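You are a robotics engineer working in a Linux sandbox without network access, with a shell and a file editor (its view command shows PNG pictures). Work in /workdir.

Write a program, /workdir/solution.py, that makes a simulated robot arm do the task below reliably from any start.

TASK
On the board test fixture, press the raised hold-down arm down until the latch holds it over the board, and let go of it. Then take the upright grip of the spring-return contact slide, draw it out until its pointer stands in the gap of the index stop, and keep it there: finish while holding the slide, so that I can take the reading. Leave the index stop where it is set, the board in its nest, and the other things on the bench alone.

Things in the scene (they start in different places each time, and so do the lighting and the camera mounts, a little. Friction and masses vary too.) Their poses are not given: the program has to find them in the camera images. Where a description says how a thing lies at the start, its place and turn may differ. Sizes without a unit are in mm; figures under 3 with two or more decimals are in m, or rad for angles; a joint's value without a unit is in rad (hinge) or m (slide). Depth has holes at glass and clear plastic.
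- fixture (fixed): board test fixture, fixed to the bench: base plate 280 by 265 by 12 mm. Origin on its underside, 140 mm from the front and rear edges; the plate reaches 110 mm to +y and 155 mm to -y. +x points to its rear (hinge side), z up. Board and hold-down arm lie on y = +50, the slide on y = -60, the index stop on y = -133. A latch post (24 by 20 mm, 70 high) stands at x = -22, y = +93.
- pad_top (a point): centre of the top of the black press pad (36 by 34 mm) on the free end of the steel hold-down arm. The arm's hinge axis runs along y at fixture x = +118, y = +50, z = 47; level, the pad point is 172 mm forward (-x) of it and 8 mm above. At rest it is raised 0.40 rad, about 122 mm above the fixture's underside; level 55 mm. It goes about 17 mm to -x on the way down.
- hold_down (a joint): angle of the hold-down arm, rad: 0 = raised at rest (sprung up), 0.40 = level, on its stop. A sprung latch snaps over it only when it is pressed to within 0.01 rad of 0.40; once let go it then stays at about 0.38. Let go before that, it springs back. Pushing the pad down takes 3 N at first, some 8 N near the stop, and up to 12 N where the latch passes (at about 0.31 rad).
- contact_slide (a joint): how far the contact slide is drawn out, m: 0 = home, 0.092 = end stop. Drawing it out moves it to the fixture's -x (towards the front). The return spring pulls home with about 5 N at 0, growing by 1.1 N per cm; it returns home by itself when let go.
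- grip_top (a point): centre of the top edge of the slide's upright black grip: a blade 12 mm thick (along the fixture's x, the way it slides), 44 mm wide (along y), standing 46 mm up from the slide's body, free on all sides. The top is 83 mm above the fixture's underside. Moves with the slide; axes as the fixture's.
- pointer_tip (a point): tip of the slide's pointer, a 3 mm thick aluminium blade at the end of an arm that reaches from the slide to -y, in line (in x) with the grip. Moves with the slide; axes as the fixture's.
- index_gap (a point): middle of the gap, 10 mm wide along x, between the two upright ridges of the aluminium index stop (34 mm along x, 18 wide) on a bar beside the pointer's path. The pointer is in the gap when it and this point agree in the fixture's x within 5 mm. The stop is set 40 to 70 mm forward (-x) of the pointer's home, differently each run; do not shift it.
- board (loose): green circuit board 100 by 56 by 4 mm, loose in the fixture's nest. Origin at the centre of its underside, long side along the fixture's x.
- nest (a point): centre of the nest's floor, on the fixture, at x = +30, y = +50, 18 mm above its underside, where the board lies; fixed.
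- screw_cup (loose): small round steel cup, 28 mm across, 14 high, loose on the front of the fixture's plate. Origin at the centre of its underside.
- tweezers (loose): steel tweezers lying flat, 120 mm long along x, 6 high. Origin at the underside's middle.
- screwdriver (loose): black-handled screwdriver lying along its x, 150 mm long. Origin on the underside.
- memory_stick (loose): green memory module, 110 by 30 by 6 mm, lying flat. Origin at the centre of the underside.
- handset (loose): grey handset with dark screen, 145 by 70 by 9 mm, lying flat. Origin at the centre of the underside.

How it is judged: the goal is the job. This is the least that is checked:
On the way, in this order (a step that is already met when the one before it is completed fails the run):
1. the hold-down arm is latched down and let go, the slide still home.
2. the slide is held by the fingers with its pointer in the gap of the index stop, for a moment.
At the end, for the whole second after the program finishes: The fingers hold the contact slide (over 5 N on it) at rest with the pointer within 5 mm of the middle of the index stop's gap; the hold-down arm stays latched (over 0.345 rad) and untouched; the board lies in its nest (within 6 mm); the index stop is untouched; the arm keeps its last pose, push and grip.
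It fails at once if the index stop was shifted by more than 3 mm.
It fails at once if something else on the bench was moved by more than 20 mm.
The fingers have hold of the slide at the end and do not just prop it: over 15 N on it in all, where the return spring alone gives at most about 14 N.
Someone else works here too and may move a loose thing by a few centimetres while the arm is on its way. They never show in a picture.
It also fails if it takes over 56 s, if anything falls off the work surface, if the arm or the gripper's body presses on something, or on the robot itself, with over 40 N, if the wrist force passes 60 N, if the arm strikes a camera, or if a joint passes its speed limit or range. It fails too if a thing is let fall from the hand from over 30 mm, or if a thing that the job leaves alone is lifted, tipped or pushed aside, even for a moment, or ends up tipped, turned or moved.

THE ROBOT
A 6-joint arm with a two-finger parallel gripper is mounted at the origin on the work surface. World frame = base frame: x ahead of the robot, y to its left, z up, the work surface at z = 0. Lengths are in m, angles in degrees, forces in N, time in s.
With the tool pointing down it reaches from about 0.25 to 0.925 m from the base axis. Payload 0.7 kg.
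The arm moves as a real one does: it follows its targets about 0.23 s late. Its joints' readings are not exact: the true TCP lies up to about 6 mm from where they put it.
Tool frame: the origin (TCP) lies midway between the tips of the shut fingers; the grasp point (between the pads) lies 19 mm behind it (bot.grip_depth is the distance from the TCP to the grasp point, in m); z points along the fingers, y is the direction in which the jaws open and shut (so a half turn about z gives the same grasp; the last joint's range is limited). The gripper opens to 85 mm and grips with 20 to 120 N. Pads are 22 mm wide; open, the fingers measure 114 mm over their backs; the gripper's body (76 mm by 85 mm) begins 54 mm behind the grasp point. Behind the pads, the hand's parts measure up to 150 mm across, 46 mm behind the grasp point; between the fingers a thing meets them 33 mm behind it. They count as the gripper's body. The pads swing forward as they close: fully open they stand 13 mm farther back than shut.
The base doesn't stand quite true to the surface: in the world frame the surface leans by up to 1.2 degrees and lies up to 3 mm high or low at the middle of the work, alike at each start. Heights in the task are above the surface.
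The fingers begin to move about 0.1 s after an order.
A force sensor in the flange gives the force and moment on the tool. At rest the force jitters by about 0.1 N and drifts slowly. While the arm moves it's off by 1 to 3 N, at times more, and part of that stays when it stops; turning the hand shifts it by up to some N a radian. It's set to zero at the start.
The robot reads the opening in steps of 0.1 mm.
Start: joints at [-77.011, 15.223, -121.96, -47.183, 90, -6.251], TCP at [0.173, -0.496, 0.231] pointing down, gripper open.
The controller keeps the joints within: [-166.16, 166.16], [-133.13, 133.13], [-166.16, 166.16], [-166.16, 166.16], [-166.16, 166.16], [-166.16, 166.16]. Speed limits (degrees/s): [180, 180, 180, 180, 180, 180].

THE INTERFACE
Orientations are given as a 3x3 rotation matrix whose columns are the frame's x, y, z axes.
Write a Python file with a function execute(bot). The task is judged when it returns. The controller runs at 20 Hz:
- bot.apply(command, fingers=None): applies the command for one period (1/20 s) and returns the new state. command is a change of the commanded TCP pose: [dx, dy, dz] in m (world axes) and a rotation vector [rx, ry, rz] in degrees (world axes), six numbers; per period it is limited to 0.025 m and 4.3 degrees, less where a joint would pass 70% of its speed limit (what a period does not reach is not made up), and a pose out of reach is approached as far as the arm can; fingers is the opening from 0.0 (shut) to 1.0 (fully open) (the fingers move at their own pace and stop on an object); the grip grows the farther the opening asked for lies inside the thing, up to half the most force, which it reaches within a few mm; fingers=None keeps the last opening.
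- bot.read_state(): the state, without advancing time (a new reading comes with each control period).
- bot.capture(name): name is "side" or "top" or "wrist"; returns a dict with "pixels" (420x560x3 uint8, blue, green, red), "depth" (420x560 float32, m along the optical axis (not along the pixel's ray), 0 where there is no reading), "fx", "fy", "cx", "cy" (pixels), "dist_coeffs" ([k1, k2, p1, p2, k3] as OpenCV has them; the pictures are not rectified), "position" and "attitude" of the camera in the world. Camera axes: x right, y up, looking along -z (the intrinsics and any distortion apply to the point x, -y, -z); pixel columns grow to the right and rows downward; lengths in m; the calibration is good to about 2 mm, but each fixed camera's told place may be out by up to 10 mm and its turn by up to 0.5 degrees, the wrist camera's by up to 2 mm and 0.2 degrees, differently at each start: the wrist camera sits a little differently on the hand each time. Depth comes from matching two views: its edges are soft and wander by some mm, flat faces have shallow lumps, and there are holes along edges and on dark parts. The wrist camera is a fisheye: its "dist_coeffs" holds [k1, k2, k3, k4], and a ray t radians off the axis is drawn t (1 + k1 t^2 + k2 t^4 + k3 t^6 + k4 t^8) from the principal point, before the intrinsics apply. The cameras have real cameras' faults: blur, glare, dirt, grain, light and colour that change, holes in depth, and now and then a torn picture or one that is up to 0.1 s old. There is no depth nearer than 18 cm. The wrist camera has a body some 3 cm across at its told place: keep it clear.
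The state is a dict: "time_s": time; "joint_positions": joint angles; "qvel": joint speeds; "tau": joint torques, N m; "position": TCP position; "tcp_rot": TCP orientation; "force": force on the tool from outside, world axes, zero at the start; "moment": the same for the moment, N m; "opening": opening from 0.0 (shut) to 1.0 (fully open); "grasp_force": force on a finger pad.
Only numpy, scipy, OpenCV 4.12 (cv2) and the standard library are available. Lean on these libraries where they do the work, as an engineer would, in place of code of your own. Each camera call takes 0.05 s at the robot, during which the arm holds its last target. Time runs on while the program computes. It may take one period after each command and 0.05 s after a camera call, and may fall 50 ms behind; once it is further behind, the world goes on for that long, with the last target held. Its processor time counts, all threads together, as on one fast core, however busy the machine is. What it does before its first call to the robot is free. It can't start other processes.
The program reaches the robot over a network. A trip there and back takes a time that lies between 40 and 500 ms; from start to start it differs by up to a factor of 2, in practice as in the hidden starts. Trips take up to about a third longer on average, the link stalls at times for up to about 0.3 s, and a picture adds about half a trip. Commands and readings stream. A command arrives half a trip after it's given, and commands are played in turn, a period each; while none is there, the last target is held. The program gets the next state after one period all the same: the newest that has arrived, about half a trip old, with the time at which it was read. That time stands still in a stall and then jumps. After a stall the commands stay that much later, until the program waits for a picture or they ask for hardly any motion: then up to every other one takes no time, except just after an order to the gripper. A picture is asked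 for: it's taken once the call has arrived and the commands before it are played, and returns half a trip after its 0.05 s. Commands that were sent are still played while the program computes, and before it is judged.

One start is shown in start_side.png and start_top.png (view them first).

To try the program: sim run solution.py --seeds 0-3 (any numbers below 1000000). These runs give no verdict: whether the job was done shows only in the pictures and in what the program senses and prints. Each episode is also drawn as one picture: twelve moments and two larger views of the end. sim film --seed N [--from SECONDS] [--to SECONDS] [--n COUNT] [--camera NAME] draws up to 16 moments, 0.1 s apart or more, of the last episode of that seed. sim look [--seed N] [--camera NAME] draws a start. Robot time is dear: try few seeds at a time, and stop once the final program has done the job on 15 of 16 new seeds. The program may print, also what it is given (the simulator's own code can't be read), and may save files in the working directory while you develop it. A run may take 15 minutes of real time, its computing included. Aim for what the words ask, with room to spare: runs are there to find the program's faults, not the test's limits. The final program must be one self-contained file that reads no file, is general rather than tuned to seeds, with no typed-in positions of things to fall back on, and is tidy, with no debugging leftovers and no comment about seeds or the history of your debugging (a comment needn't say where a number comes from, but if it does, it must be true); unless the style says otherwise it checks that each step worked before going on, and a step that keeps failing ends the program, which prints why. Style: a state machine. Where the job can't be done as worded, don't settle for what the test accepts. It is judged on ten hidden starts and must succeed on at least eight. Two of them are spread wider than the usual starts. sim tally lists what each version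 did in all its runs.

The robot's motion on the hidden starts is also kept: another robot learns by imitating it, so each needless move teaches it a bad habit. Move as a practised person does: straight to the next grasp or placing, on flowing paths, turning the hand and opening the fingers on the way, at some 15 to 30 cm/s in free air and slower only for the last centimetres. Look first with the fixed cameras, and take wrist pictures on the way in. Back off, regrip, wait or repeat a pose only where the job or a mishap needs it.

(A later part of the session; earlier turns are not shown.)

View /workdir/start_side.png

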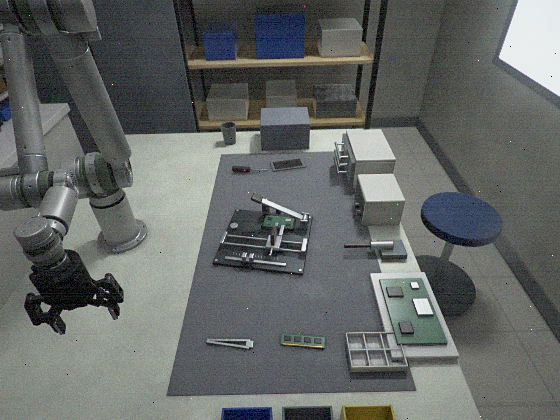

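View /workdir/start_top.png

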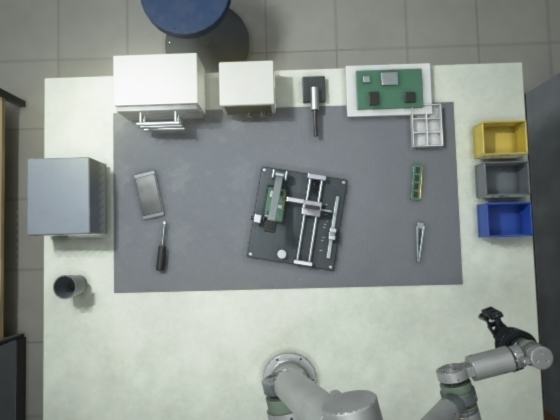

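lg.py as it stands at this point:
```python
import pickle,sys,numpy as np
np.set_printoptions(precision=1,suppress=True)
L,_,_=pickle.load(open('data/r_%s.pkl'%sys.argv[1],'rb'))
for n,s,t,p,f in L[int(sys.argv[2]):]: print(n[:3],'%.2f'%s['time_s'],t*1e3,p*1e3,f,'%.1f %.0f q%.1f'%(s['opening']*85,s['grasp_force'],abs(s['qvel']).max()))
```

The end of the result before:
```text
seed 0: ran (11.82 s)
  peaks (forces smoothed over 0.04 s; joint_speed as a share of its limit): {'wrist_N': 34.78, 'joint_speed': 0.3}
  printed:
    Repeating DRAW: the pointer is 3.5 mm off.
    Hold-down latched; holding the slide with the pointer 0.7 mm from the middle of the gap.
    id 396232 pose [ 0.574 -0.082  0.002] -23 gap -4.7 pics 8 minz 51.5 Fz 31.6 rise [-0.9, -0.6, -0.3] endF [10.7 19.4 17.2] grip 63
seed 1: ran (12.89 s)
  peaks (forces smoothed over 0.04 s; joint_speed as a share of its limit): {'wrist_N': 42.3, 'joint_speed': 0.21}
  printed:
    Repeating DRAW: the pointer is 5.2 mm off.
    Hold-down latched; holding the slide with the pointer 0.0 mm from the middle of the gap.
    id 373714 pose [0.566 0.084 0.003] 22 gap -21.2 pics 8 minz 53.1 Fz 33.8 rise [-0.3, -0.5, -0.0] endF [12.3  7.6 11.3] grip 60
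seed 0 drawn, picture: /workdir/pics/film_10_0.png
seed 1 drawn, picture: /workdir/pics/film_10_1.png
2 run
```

```bash
cd /workdir; python3 lg.py 373714 42; cat > v4.py <<'E'
import pickle,sys,numpy as np,cv2
rows=[]
for k in sys.argv[1:]:
    L,P,F=pickle.load(open('data/r_%s.pkl'%k,'rb'))
    g=lambda n:[p[2]['pixels'] for p in P if p[1]==n]
    rows.append(np.hstack([g('approach')[0],g('grasp')[0],g('draw')[0],g('draw')[-1]]))
cv2.imwrite('o.png',np.vstack(rows))
E
python3 v4.py 396232 373714
```

View /workdir/o.png

View /workdir/pics/film_10_1.png

```text
app 2.56 [-142.3  -83.6  195.4] [-225.9 -142.3  205.2] [ 0.4  0.6 -0.7] 0.0 0 q37.0
app 2.61 [-131.1  -75.4  194.2] [-214.8 -134.2  204.1] [-0.1  0.3  0.7] 0.0 0 q36.5
app 2.66 [-119.9  -67.2  193.1] [-203.8 -126.1  203. ] [ 0.  -0.2  0.7] 0.0 0 q36.0
app 2.70 [-108.7  -59.   191.9] [-194.5 -119.3  202.1] [-0.2 -0.4  0.5] 0.0 0 q35.4
app 2.76 [-97.6 -50.8 190.8] [-181.6 -109.9  200.8] [-0.5 -0.2  1.1] 0.0 0 q34.7
app 2.80 [-86.4 -42.6 189.6] [-172.3 -103.1  199.9] [-0.2 -0.1  0.7] 0.0 0 q34.1
app 2.86 [-76.1 -35.  188.5] [-159.2  -93.8  198.8] [ 0.6 -0.  -0.7] 0.0 0 q33.3
app 2.91 [-67.1 -28.4 187.6] [-147.9  -85.8  197.9] [-0.3 -0.3 -0.2] 0.0 0 q32.6
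app 2.96 [-59.4 -22.8 186.8] [-136.4  -77.9  197.1] [-1.  -0.1  0.1] 0.0 0 q31.8
app 3.00 [-53.1 -18.2 186.2] [-127.   -71.3  196.4] [-0.8 -0.1 -0.1] 0.0 0 q31.1
app 3.05 [-48.4 -14.7 185.7] [-115.8  -63.1  195.3] [-0.3 -0.8 -0.5] 0.0 0 q30.2
app 3.10 [-45.9 -12.8 185.4] [-104.9  -55.1  194.2] [-0.1  0.  -0.2] 0.0 0 q28.7
app 3.16 [-43.9 -11.4 185.2] [-92.7 -46.  192.9] [ 0.7 -0.8 -0.1] 0.0 0 q26.2
app 3.21 [-42. -10. 185.] [-83.  -38.8 191.9] [ 1.2 -0.5 -1.3] 0.0 0 q23.4
app 3.25 [-42. -10. 185.] [-75.7 -33.3 191.1] [ 1.3  0.5 -0.9] 0.0 0 q20.9
app 3.31 [-42. -10. 185.] [-66.9 -26.5 190. ] [ 0.4  1.  -0.3] 0.0 0 q16.9
app 3.36 [-42. -10. 185.] [-60.6 -21.8 189.3] [-0.2  0.9 -0.2] 0.0 0 q13.3
app 3.40 [-42. -10. 185.] [-56.2 -18.7 188.7] [ 0.3 -0.1  0.3] 0.0 0 q11.5
app 3.46 [-42. -10. 185.] [-51.3 -15.5 187.9] [0.3 0.1 0.4] 0.0 0 q8.7
app 3.51 [-42. -10. 185.] [-48.2 -13.7 187.2] [ 0.3  0.7 -0.3] 0.0 0 q6.2
app 3.56 [-42. -10. 185.] [-46.2 -12.5 186.7] [ 0.5  0.2 -0.5] 0.0 0 q4.2
pre 3.88 [-41.    3.7 184.9] [-41.8   2.2 185.8] [ 0.2  0.6 -0.5] 0.0 0 q0.4
pre 3.92 [-40.4   6.  184.4] [-41.7   2.2 185.8] [ 0.1  0.6 -0.3] 0.0 0 q0.3
pre 3.98 [-39.3   9.8 183.4] [-41.6   2.3 185.7] [ 0.   0.4 -0.3] 0.0 0 q0.2
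pre 4.02 [-37.8  15.1 181.7] [-41.5   2.3 185.7] [-0.   0.3 -0.3] 0.0 0 q0.2
pre 4.08 [-36.   21.8 178.9] [-41.4   2.5 185.7] [ 0.1  0.3 -0.5] 0.0 0 q0.5
pre 4.12 [-34.1  29.5 174.5] [-41.3   2.8 185.6] [ 0.2  0.1 -0.1] 0.0 0 q1.3
pre 4.17 [-32.4  37.5 167.5] [-41.1   3.7 185.3] [-0.2 -0.  -0.2] 0.0 0 q2.9
pre 4.22 [-31.4  43.9 158.3] [-40.7   5.5 184.8] [-0.2 -0.7 -0.1] 0.0 0 q5.1
pre 4.28 [-31.3  47.5 149.4] [-39.9   8.8 183.7] [ 0.3 -0.5 -0. ] 0.0 0 q7.8
pre 4.33 [-31.6  49.2 141.5] [-38.4  12.7 182.6] [-0.3 -0.4  0.1] 0.0 0 q10.4
pre 4.38 [-32.1  49.9 135.2] [-35.9  17.5 181.1] [ 0.1 -0.6  0.8] 0.0 0 q12.8
pre 4.41 [-32.6  50.  130.5] [-33.9  21.1 179.6] [ 0.3 -0.3  1.7] 0.0 0 q14.4
pre 4.47 [-34.5  50.  127. ] [-31.   29.3 173.6] [ 0.5 -0.1  1.2] 0.0 0 q19.8
pre 4.53 [-36.3  50.  123.4] [-30.1  35.3 166.9] [1.6 0.4 0.6] 0.0 0 q22.3
pre 4.57 [-38.1  50.  119.8] [-29.7  39.4 160.7] [1.2 0.2 0.5] 0.0 0 q23.3
pre 4.62 [-39.7  50.  116.1] [-29.6  43.7 152.1] [ 1.2 -0.2  0.3] 0.0 0 q22.6
pre 4.67 [-41.3  50.  112.4] [-29.9  46.1 145.3] [ 0.7 -0.2 -0.2] 0.0 0 q21.0
pre 4.72 [-42.8  50.  108.7] [-30.5  47.8 139.4] [0.8 0.1 0.2] 0.0 0 q20.0
pre 4.77 [-44.2  50.  104.9] [-31.3  48.6 135.1] [0.8 0.3 0.3] 0.0 0 q19.3
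pre 4.83 [-45.5  50.  101.1] [-32.7  49.4 129.9] [0.9 0.4 0.2] 0.0 0 q18.5
pre 4.88 [-46.7  50.   97.3] [-34.1  49.7 125.7] [ 0.9 -0.1  0.7] 0.0 0 q18.0
pre 4.92 [-47.8  50.   93.4] [-35.3  50.  122.4] [0.3 0.2 0.1] -0.0 0 q18.3
pre 4.97 [-48.9  50.   89.5] [-36.6  50.1 118.4] [-1.3 -1.1  5.2] 0.0 2 q18.0
pre 5.03 [-49.8  50.   85.6] [-37.8  50.3 114.9] [-1.  -1.7  5.2] 0.0 2 q17.6
pre 5.08 [-50.7  50.   81.7] [-39.   50.5 111.3] [-1.3 -2.   5.3] 0.0 2 q17.4
pre 5.12 [-51.4  50.   77.7] [-40.   50.7 108.2] [-0.8 -2.5  6. ] 0.0 2 q17.4
pre 5.17 [-52.1  50.   73.8] [-41.3  50.9 103.8] [-1.3 -3.1  6.1] 0.0 2 q17.2
pre 5.21 [-52.7  50.   69.8] [-42.1  51.1 101.3] [-0.8 -3.2  6.2] 0.0 3 q17.2
pre 5.28 [-53.2  50.   65.8] [-43.4  51.3  96.2] [-1.  -4.   6.5] 0.0 3 q17.2
pre 5.33 [-53.5  50.   61.8] [-44.4  51.5  92.4] [-1.9 -3.9  7.3] 0.0 3 q17.0
pre 5.38 [-53.8  50.   58.8] [-45.3  51.6  88.5] [-1.9 -4.4  6.8] 0.0 3 q16.7
pre 5.42 [-53.9  50.   57.4] [-46.1  51.8  84.6] [-2.2 -4.8  7.1] 0.0 3 q16.7
pre 5.47 [-53.9  50.   56.9] [-46.9  51.9  80.6] [-2.3 -4.9  7.7] 0.0 3 q16.4
pre 5.53 [-53.9  50.   56.4] [-47.4  51.8  76.9] [-5.1 -5.3 12.8] 0.0 6 q16.3
pre 5.57 [-53.9  50.   55.9] [-48.   51.8  73.7] [-4.2 -6.1 13. ] 0.0 6 q15.6
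pre 5.62 [-53.9  50.   55.4] [-48.6  51.8  69.5] [-6.8 -6.1 16. ] 0.0 8 q13.9
pre 5.67 [-53.9  50.   54.9] [-49.1  51.8  66.3] [-2.7 -6.  10. ] 0.0 5 q9.8
pre 5.72 [-53.9  50.   54.4] [-49.3  51.7  63.7] [-2.8 -5.9  9.6] 0.0 5 q7.6
pre 5.78 [-53.9  50.   53.9] [-49.5  51.8  61.9] [-2.2 -5.9  8.6] 0.0 4 q5.8
pre 5.83 [-53.9  50.   53.4] [-49.7  51.8  60.5] [-1.2 -5.9  6.9] 0.0 3 q4.2
pre 5.88 [-53.9  50.   52.9] [-49.8  51.9  59.3] [-0.2 -4.7  5. ] 0.0 2 q3.2
pre 5.92 [-53.9  50.   52.4] [-50.1  52.4  58.1] [0.5 1.1 0.9] -0.0 1 q3.5
pre 5.97 [-53.9  50.   51.9] [-50.   52.4  57.7] [-1.6  0.4  9.2] 0.0 4 q3.9
pre 6.03 [-53.9  50.   51.4] [-50.1  52.4  57.2] [-0.9 -0.3  9.1] 0.0 4 q2.2
pre 6.08 [-53.9  50.   50.9] [-50.1  52.4  56.8] [-0.7 -0.4  9.6] 0.0 4 q2.0
pre 6.12 [-53.9  50.   50.4] [-50.1  52.4  56.3] [-0.8 -0.2  9.3] 0.0 4 q1.9
pre 6.17 [-53.9  50.   49.9] [-50.1  52.4  55.8] [-1.1 -0.4  9.3] 0.0 4 q1.9
pre 6.22 [-54.   50.   49.4] [-50.2  52.4  55.2] [-1.   0.1  9.5] 0.0 5 q1.9
pre 6.28 [-54.   50.   48.9] [-50.2  52.4  54.7] [-1.3 -0.   9.6] 0.0 5 q1.9
pre 6.32 [-54.   50.   48.4] [-50.2  52.4  54.3] [-2.4  0.3 11.4] 0.0 6 q2.3
pre 6.36 [-54.   50.   47.9] [-50.1  52.4  54. ] [-5.1  1.  16.3] 0.0 8 q2.6
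rel 6.42 [-53.9  50.   49.6] [-50.1  52.4  53.8] [-7.6  1.7 21.4] 0.0 10 q2.2
rel 6.47 [-53.9  49.9  52.4] [-50.1  52.4  53.6] [-9.5  2.  24.6] 0.0 12 q2.2
rel 6.52 [-53.6  49.5  57.1] [-50.1  52.4  53.5] [-11.6   2.3  27.7] 0.0 14 q2.2
rel 6.57 [-52.9  48.7  63.5] [-50.   52.3  53.3] [-13.2   3.   31.2] 0.0 16 q2.2
rel 6.62 [-51.5  46.8  71.3] [-50.   52.3  53.1] [-14.6   3.2  33.8] 0.0 17 q1.1
rel 6.67 [-49.2  43.9  79.4] [-50.   52.3  53.1] [-14.2   3.   33.7] 0.0 17 q0.0
rel 6.72 [-46.2  40.2  86.9] [-50.   52.3  53.2] [-13.1   2.6  33.2] 0.0 17 q2.3
rel 6.77 [-42.6  35.6  93.6] [-50.2  52.4  53.7] [-1.3 -0.3 22.2] 0.0 11 q7.4
rel 6.82 [-38.5  30.4  99.6] [-50.6  52.5  55.2] [ 8.2 -0.7  7.5] -0.0 4 q16.8
rel 6.87 [-34.   24.7 104.7] [-50.7  52.4  58.2] [7.2 2.8 5.7] -0.0 1 q26.9
rel 6.92 [-29.2  18.6 109.1] [-53.1  51.9  61.7] [-0.2  0.9 -1.6] -0.0 0 q29.9
rel 6.97 [-24.1  12.3 112.7] [-52.7  50.5  66. ] [-0.2  1.  -0.3] 0.0 0 q28.8
rel 7.02 [-18.9   5.6 115.5] [-50.4  47.8  72.4] [ 0.1  0.2 -0.5] 0.0 0 q30.5
rel 7.07 [-13.5  -1.1 117.7] [-47.2  44.3  79.1] [ 0.1 -0.1 -0. ] 0.0 0 q31.4
rel 7.12 [ -8.1  -8.  119.1] [-42.9  39.4  86.4] [0.  1.1 0.7] 0.0 0 q31.3
rel 7.17 [ -2.6 -15.  119.9] [-39.5  35.4  91.2] [ 0.2  1.2 -0.4] 0.0 0 q30.4
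rel 7.22 [  2.9 -22.  119.9] [-34.4  29.2  97.2] [-0.1 -0.  -0.6] 0.0 0 q28.6
rel 7.28 [  8.4 -28.9 119.2] [-29.7  23.5 101.5] [ 0.3 -0.3 -0.1] 0.0 0 q26.8
rel 7.32 [ 13.9 -35.8 117.6] [-25.6  18.5 104.6] [-0.3  0.   0.5] 0.6 0 q25.1
rel 7.38 [ 19.1 -42.5 115. ] [-19.6  11.2 108.1] [-0.1  0.2 -0.2] 8.3 0 q23.7
rel 7.42 [ 24.1 -48.7 111. ] [-14.2   4.6 111.5] [-0.2  0.4 -0.4] 15.8 0 q24.1
rel 7.46 [ 28.4 -54.2 105.6] [-10.3   0.1 113.8] [0.4 0.1 1.1] 20.7 0 q24.5
rel 7.53 [ 31.4 -58.   98.9] [ -2.5  -9.1 116.7] [-0.4  0.2  0.4] 30.6 0 q24.5
rel 7.58 [ 32.7 -59.6  92.8] [  3.1 -15.9 117.3] [-0.   0.3  0.7] 38.1 0 q24.0
rel 7.62 [ 33. -60.  88.] [  8.5 -22.6 116.7] [0.1 0.2 0.2] 42.3 0 q23.3
gra 7.67 [ 33.  -60.   83.9] [ 13.8 -29.2 115.1] [ 0.3 -0.5  0.6] 42.4 0 q22.1
gra 7.72 [ 33.  -60.   79.9] [ 18.1 -34.5 112.9] [0.6 0.1 1.2] 42.5 0 q20.2
gra 7.76 [ 33.  -60.   75.8] [ 21.9 -39.3 109.9] [ 0.5 -0.9  1.8] 42.5 0 q17.7
gra 7.82 [ 33.  -60.   71.8] [ 25.7 -44.7 104.1] [0.2 0.3 1.7] 42.5 0 q17.6
gra 7.88 [ 33.  -60.   67.7] [ 27.9 -48.9  97.6] [ 0.9  0.1 -0.2] 42.5 0 q16.0
gra 7.92 [ 33.  -60.   63.7] [ 29.6 -51.9  92.7] [ 0.1 -0.3  0.5] 42.5 0 q14.0
gra 7.97 [ 33.  -60.   59.6] [ 30.5 -53.9  89. ] [ 1.2 -0.3  0.5] 42.5 0 q12.6
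gra 8.02 [ 33.  -60.   55.6] [ 31.3 -55.6  84.8] [0.6 0.4 0.7] 42.5 0 q11.3
gra 8.07 [ 33.  -60.   52.9] [ 31.9 -57.1  80.1] [0.4 0.9 0.7] 42.5 0 q10.9
gra 8.12 [ 33. -60.  52.] [ 32.3 -58.   76.2] [ 1.  -0.1  0.4] 42.5 0 q11.0
gra 8.18 [ 33. -60.  52.] [ 32.6 -58.7  72.4] [0.6 0.1 0.7] 42.5 0 q11.1
gra 8.22 [ 33. -60.  52.] [ 32.9 -59.2  69.2] [ 0.7  0.6 -0.5] 42.5 0 q11.1
gra 8.28 [ 33. -60.  52.] [ 33.2 -59.7  64.7] [-0.2  0.1  0.4] 42.5 0 q10.1
gra 8.32 [ 33. -60.  52.] [ 33.4 -60.   61.2] [0.5 0.3 0.2] 42.5 0 q8.4
gra 8.38 [ 33. -60.  52.] [ 33.5 -60.2  58.3] [0.2 0.1 0.6] 41.1 0 q6.5
gra 8.43 [ 33. -60.  52.] [ 33.6 -60.4  56.2] [ 0.2  0.1 -0.2] 34.2 0 q4.4
gra 8.47 [ 33. -60.  52.] [ 33.7 -60.5  55. ] [ 0.5  0.2 -0.1] 26.8 0 q3.1
gra 8.53 [ 33. -60.  52.] [ 33.8 -60.6  54.3] [0.4 0.3 0.1] 19.3 0 q2.2
gra 8.57 [ 33. -60.  52.] [ 33.9 -60.7  54. ] [-8.5  4.  12.4] 13.2 6 q4.5
gra 8.62 [ 33. -60.  52.] [ 33.4 -60.8  54. ] [-26.1  10.2  32.4] 11.1 62 q0.3
dra 8.93 [ 32.1 -60.   52. ] [ 33.4 -60.8  54. ] [-26.2  10.5  31.8] 11.1 62 q0.1
dra 8.97 [ 29.7 -60.   52. ] [ 33.3 -60.8  54. ] [-25.4  10.3  31. ] 11.1 62 q0.6
dra 9.03 [ 25.9 -60.   52. ] [ 33.3 -60.8  54. ] [-24.5   9.8  30.2] 11.1 62 q0.0
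dra 9.07 [ 22. -60.  52.] [ 33.3 -60.8  54. ] [-24.7   9.8  30.2] 11.1 62 q0.0
dra 9.12 [ 18.1 -60.   52. ] [ 33.3 -60.8  54. ] [-24.5   9.7  30.2] 11.1 62 q0.0
dra 9.18 [ 14.2 -60.   52. ] [ 33.3 -60.8  54. ] [-18.4   8.1  26. ] 11.1 61 q3.1
dra 9.22 [ 10.3 -60.   52. ] [ 33.2 -60.8  54.1] [-6.5  7.4 17.4] 11.1 60 q5.7
dra 9.28 [  6.4 -60.   52. ] [ 33.  -60.8  54.1] [6.8 4.6 6. ] 11.1 59 q7.4
dra 9.32 [  2.6 -60.   52. ] [ 32.  -60.8  54.1] [ 6.8  6.6 13.5] 11.1 60 q9.0
dra 9.37 [ -1.3 -60.   52. ] [ 30.3 -60.7  54.1] [ 7.1  5.9 14.6] 11.1 60 q9.3
dra 9.42 [ -5.2 -60.   52. ] [ 27.3 -60.7  54.1] [ 7.4  6.1 13.9] 11.1 60 q11.0
dra 9.47 [ -9.1 -60.   52. ] [ 23.3 -60.7  54. ] [ 7.8  6.1 13.9] 11.1 60 q11.8
dra 9.53 [-13. -60.  52.] [ 19.7 -60.6  54. ] [ 8.   6.5 13.4] 11.1 60 q12.2
dra 9.56 [-16.9 -60.   52. ] [ 17.3 -60.6  54. ] [ 8.9  6.6 13.8] 11.1 60 q12.3
dra 9.62 [-20.7 -60.   52. ] [ 12.9 -60.5  54. ] [ 8.9  7.  13.6] 11.1 60 q12.5
dra 9.67 [-23.1 -60.   52. ] [  9.2 -60.5  54. ] [ 9.8  6.6 12.9] 11.1 60 q12.6
dra 9.72 [-24. -60.  52.] [  4.8 -60.4  53.9] [10.   6.7 12.8] 11.1 60 q12.6
dra 9.78 [-24. -60.  52.] [  1.  -60.4  53.9] [ 9.6  7.3 12.9] 11.1 60 q12.6
dra 9.82 [-24. -60.  52.] [ -2.2 -60.3  53.9] [10.9  7.3 12.7] 11.1 60 q12.5
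dra 9.86 [-24. -60.  52.] [ -5.3 -60.3  53.9] [10.9  7.4 12.1] 11.1 60 q11.9
dra 9.93 [-24. -60.  52.] [ -9.8 -60.2  53.9] [10.8  7.9 12. ] 11.1 60 q9.6
dra 9.97 [-24. -60.  52.] [-12.4 -60.2  53.9] [11.   7.9 11.4] 11.1 60 q7.0
dra 10.03 [-24. -60.  52.] [-14.2 -60.2  53.8] [11.4  7.9 11.6] 11.1 60 q4.8
dra 10.07 [-24. -60.  52.] [-15.4 -60.2  53.8] [11.8  7.7 11.8] 11.1 60 q3.2
dra 10.12 [-24. -60.  52.] [-16.2 -60.2  53.8] [11.8  7.9 12. ] 11.1 60 q2.0
dra 10.18 [-24. -60.  52.] [-16.7 -60.1  53.8] [12.   7.7 11.9] 11.1 60 q1.3
dra 10.22 [-24. -60.  52.] [-17.  -60.1  53.8] [12.   7.5 11.6] 11.1 60 q0.8
dra 10.28 [-24. -60.  52.] [-17.2 -60.1  53.8] [11.9  7.4 11.4] 11.1 60 q0.4
dra 10.80 [-25.2 -60.   52. ] [-17.5 -60.1  53.8] [12.   7.5 11.8] 11.1 60 q0.1
dra 10.85 [-28.1 -60.   52. ] [-17.5 -60.1  53.8] [12.   7.6 11.7] 11.1 60 q0.0
dra 10.90 [-29.3 -60.   52. ] [-17.5 -60.1  53.8] [12.1  7.4 11.9] 11.1 60 q0.1
dra 10.95 [-29.3 -60.   52. ] [-17.5 -60.1  53.8] [12.2  7.6 11.8] 11.1 60 q0.1
hol 11.47 [-29.3 -60.   52. ] [-22.6 -60.1  53.8] [12.3  7.6 11.3] 11.1 60 q0.2
```

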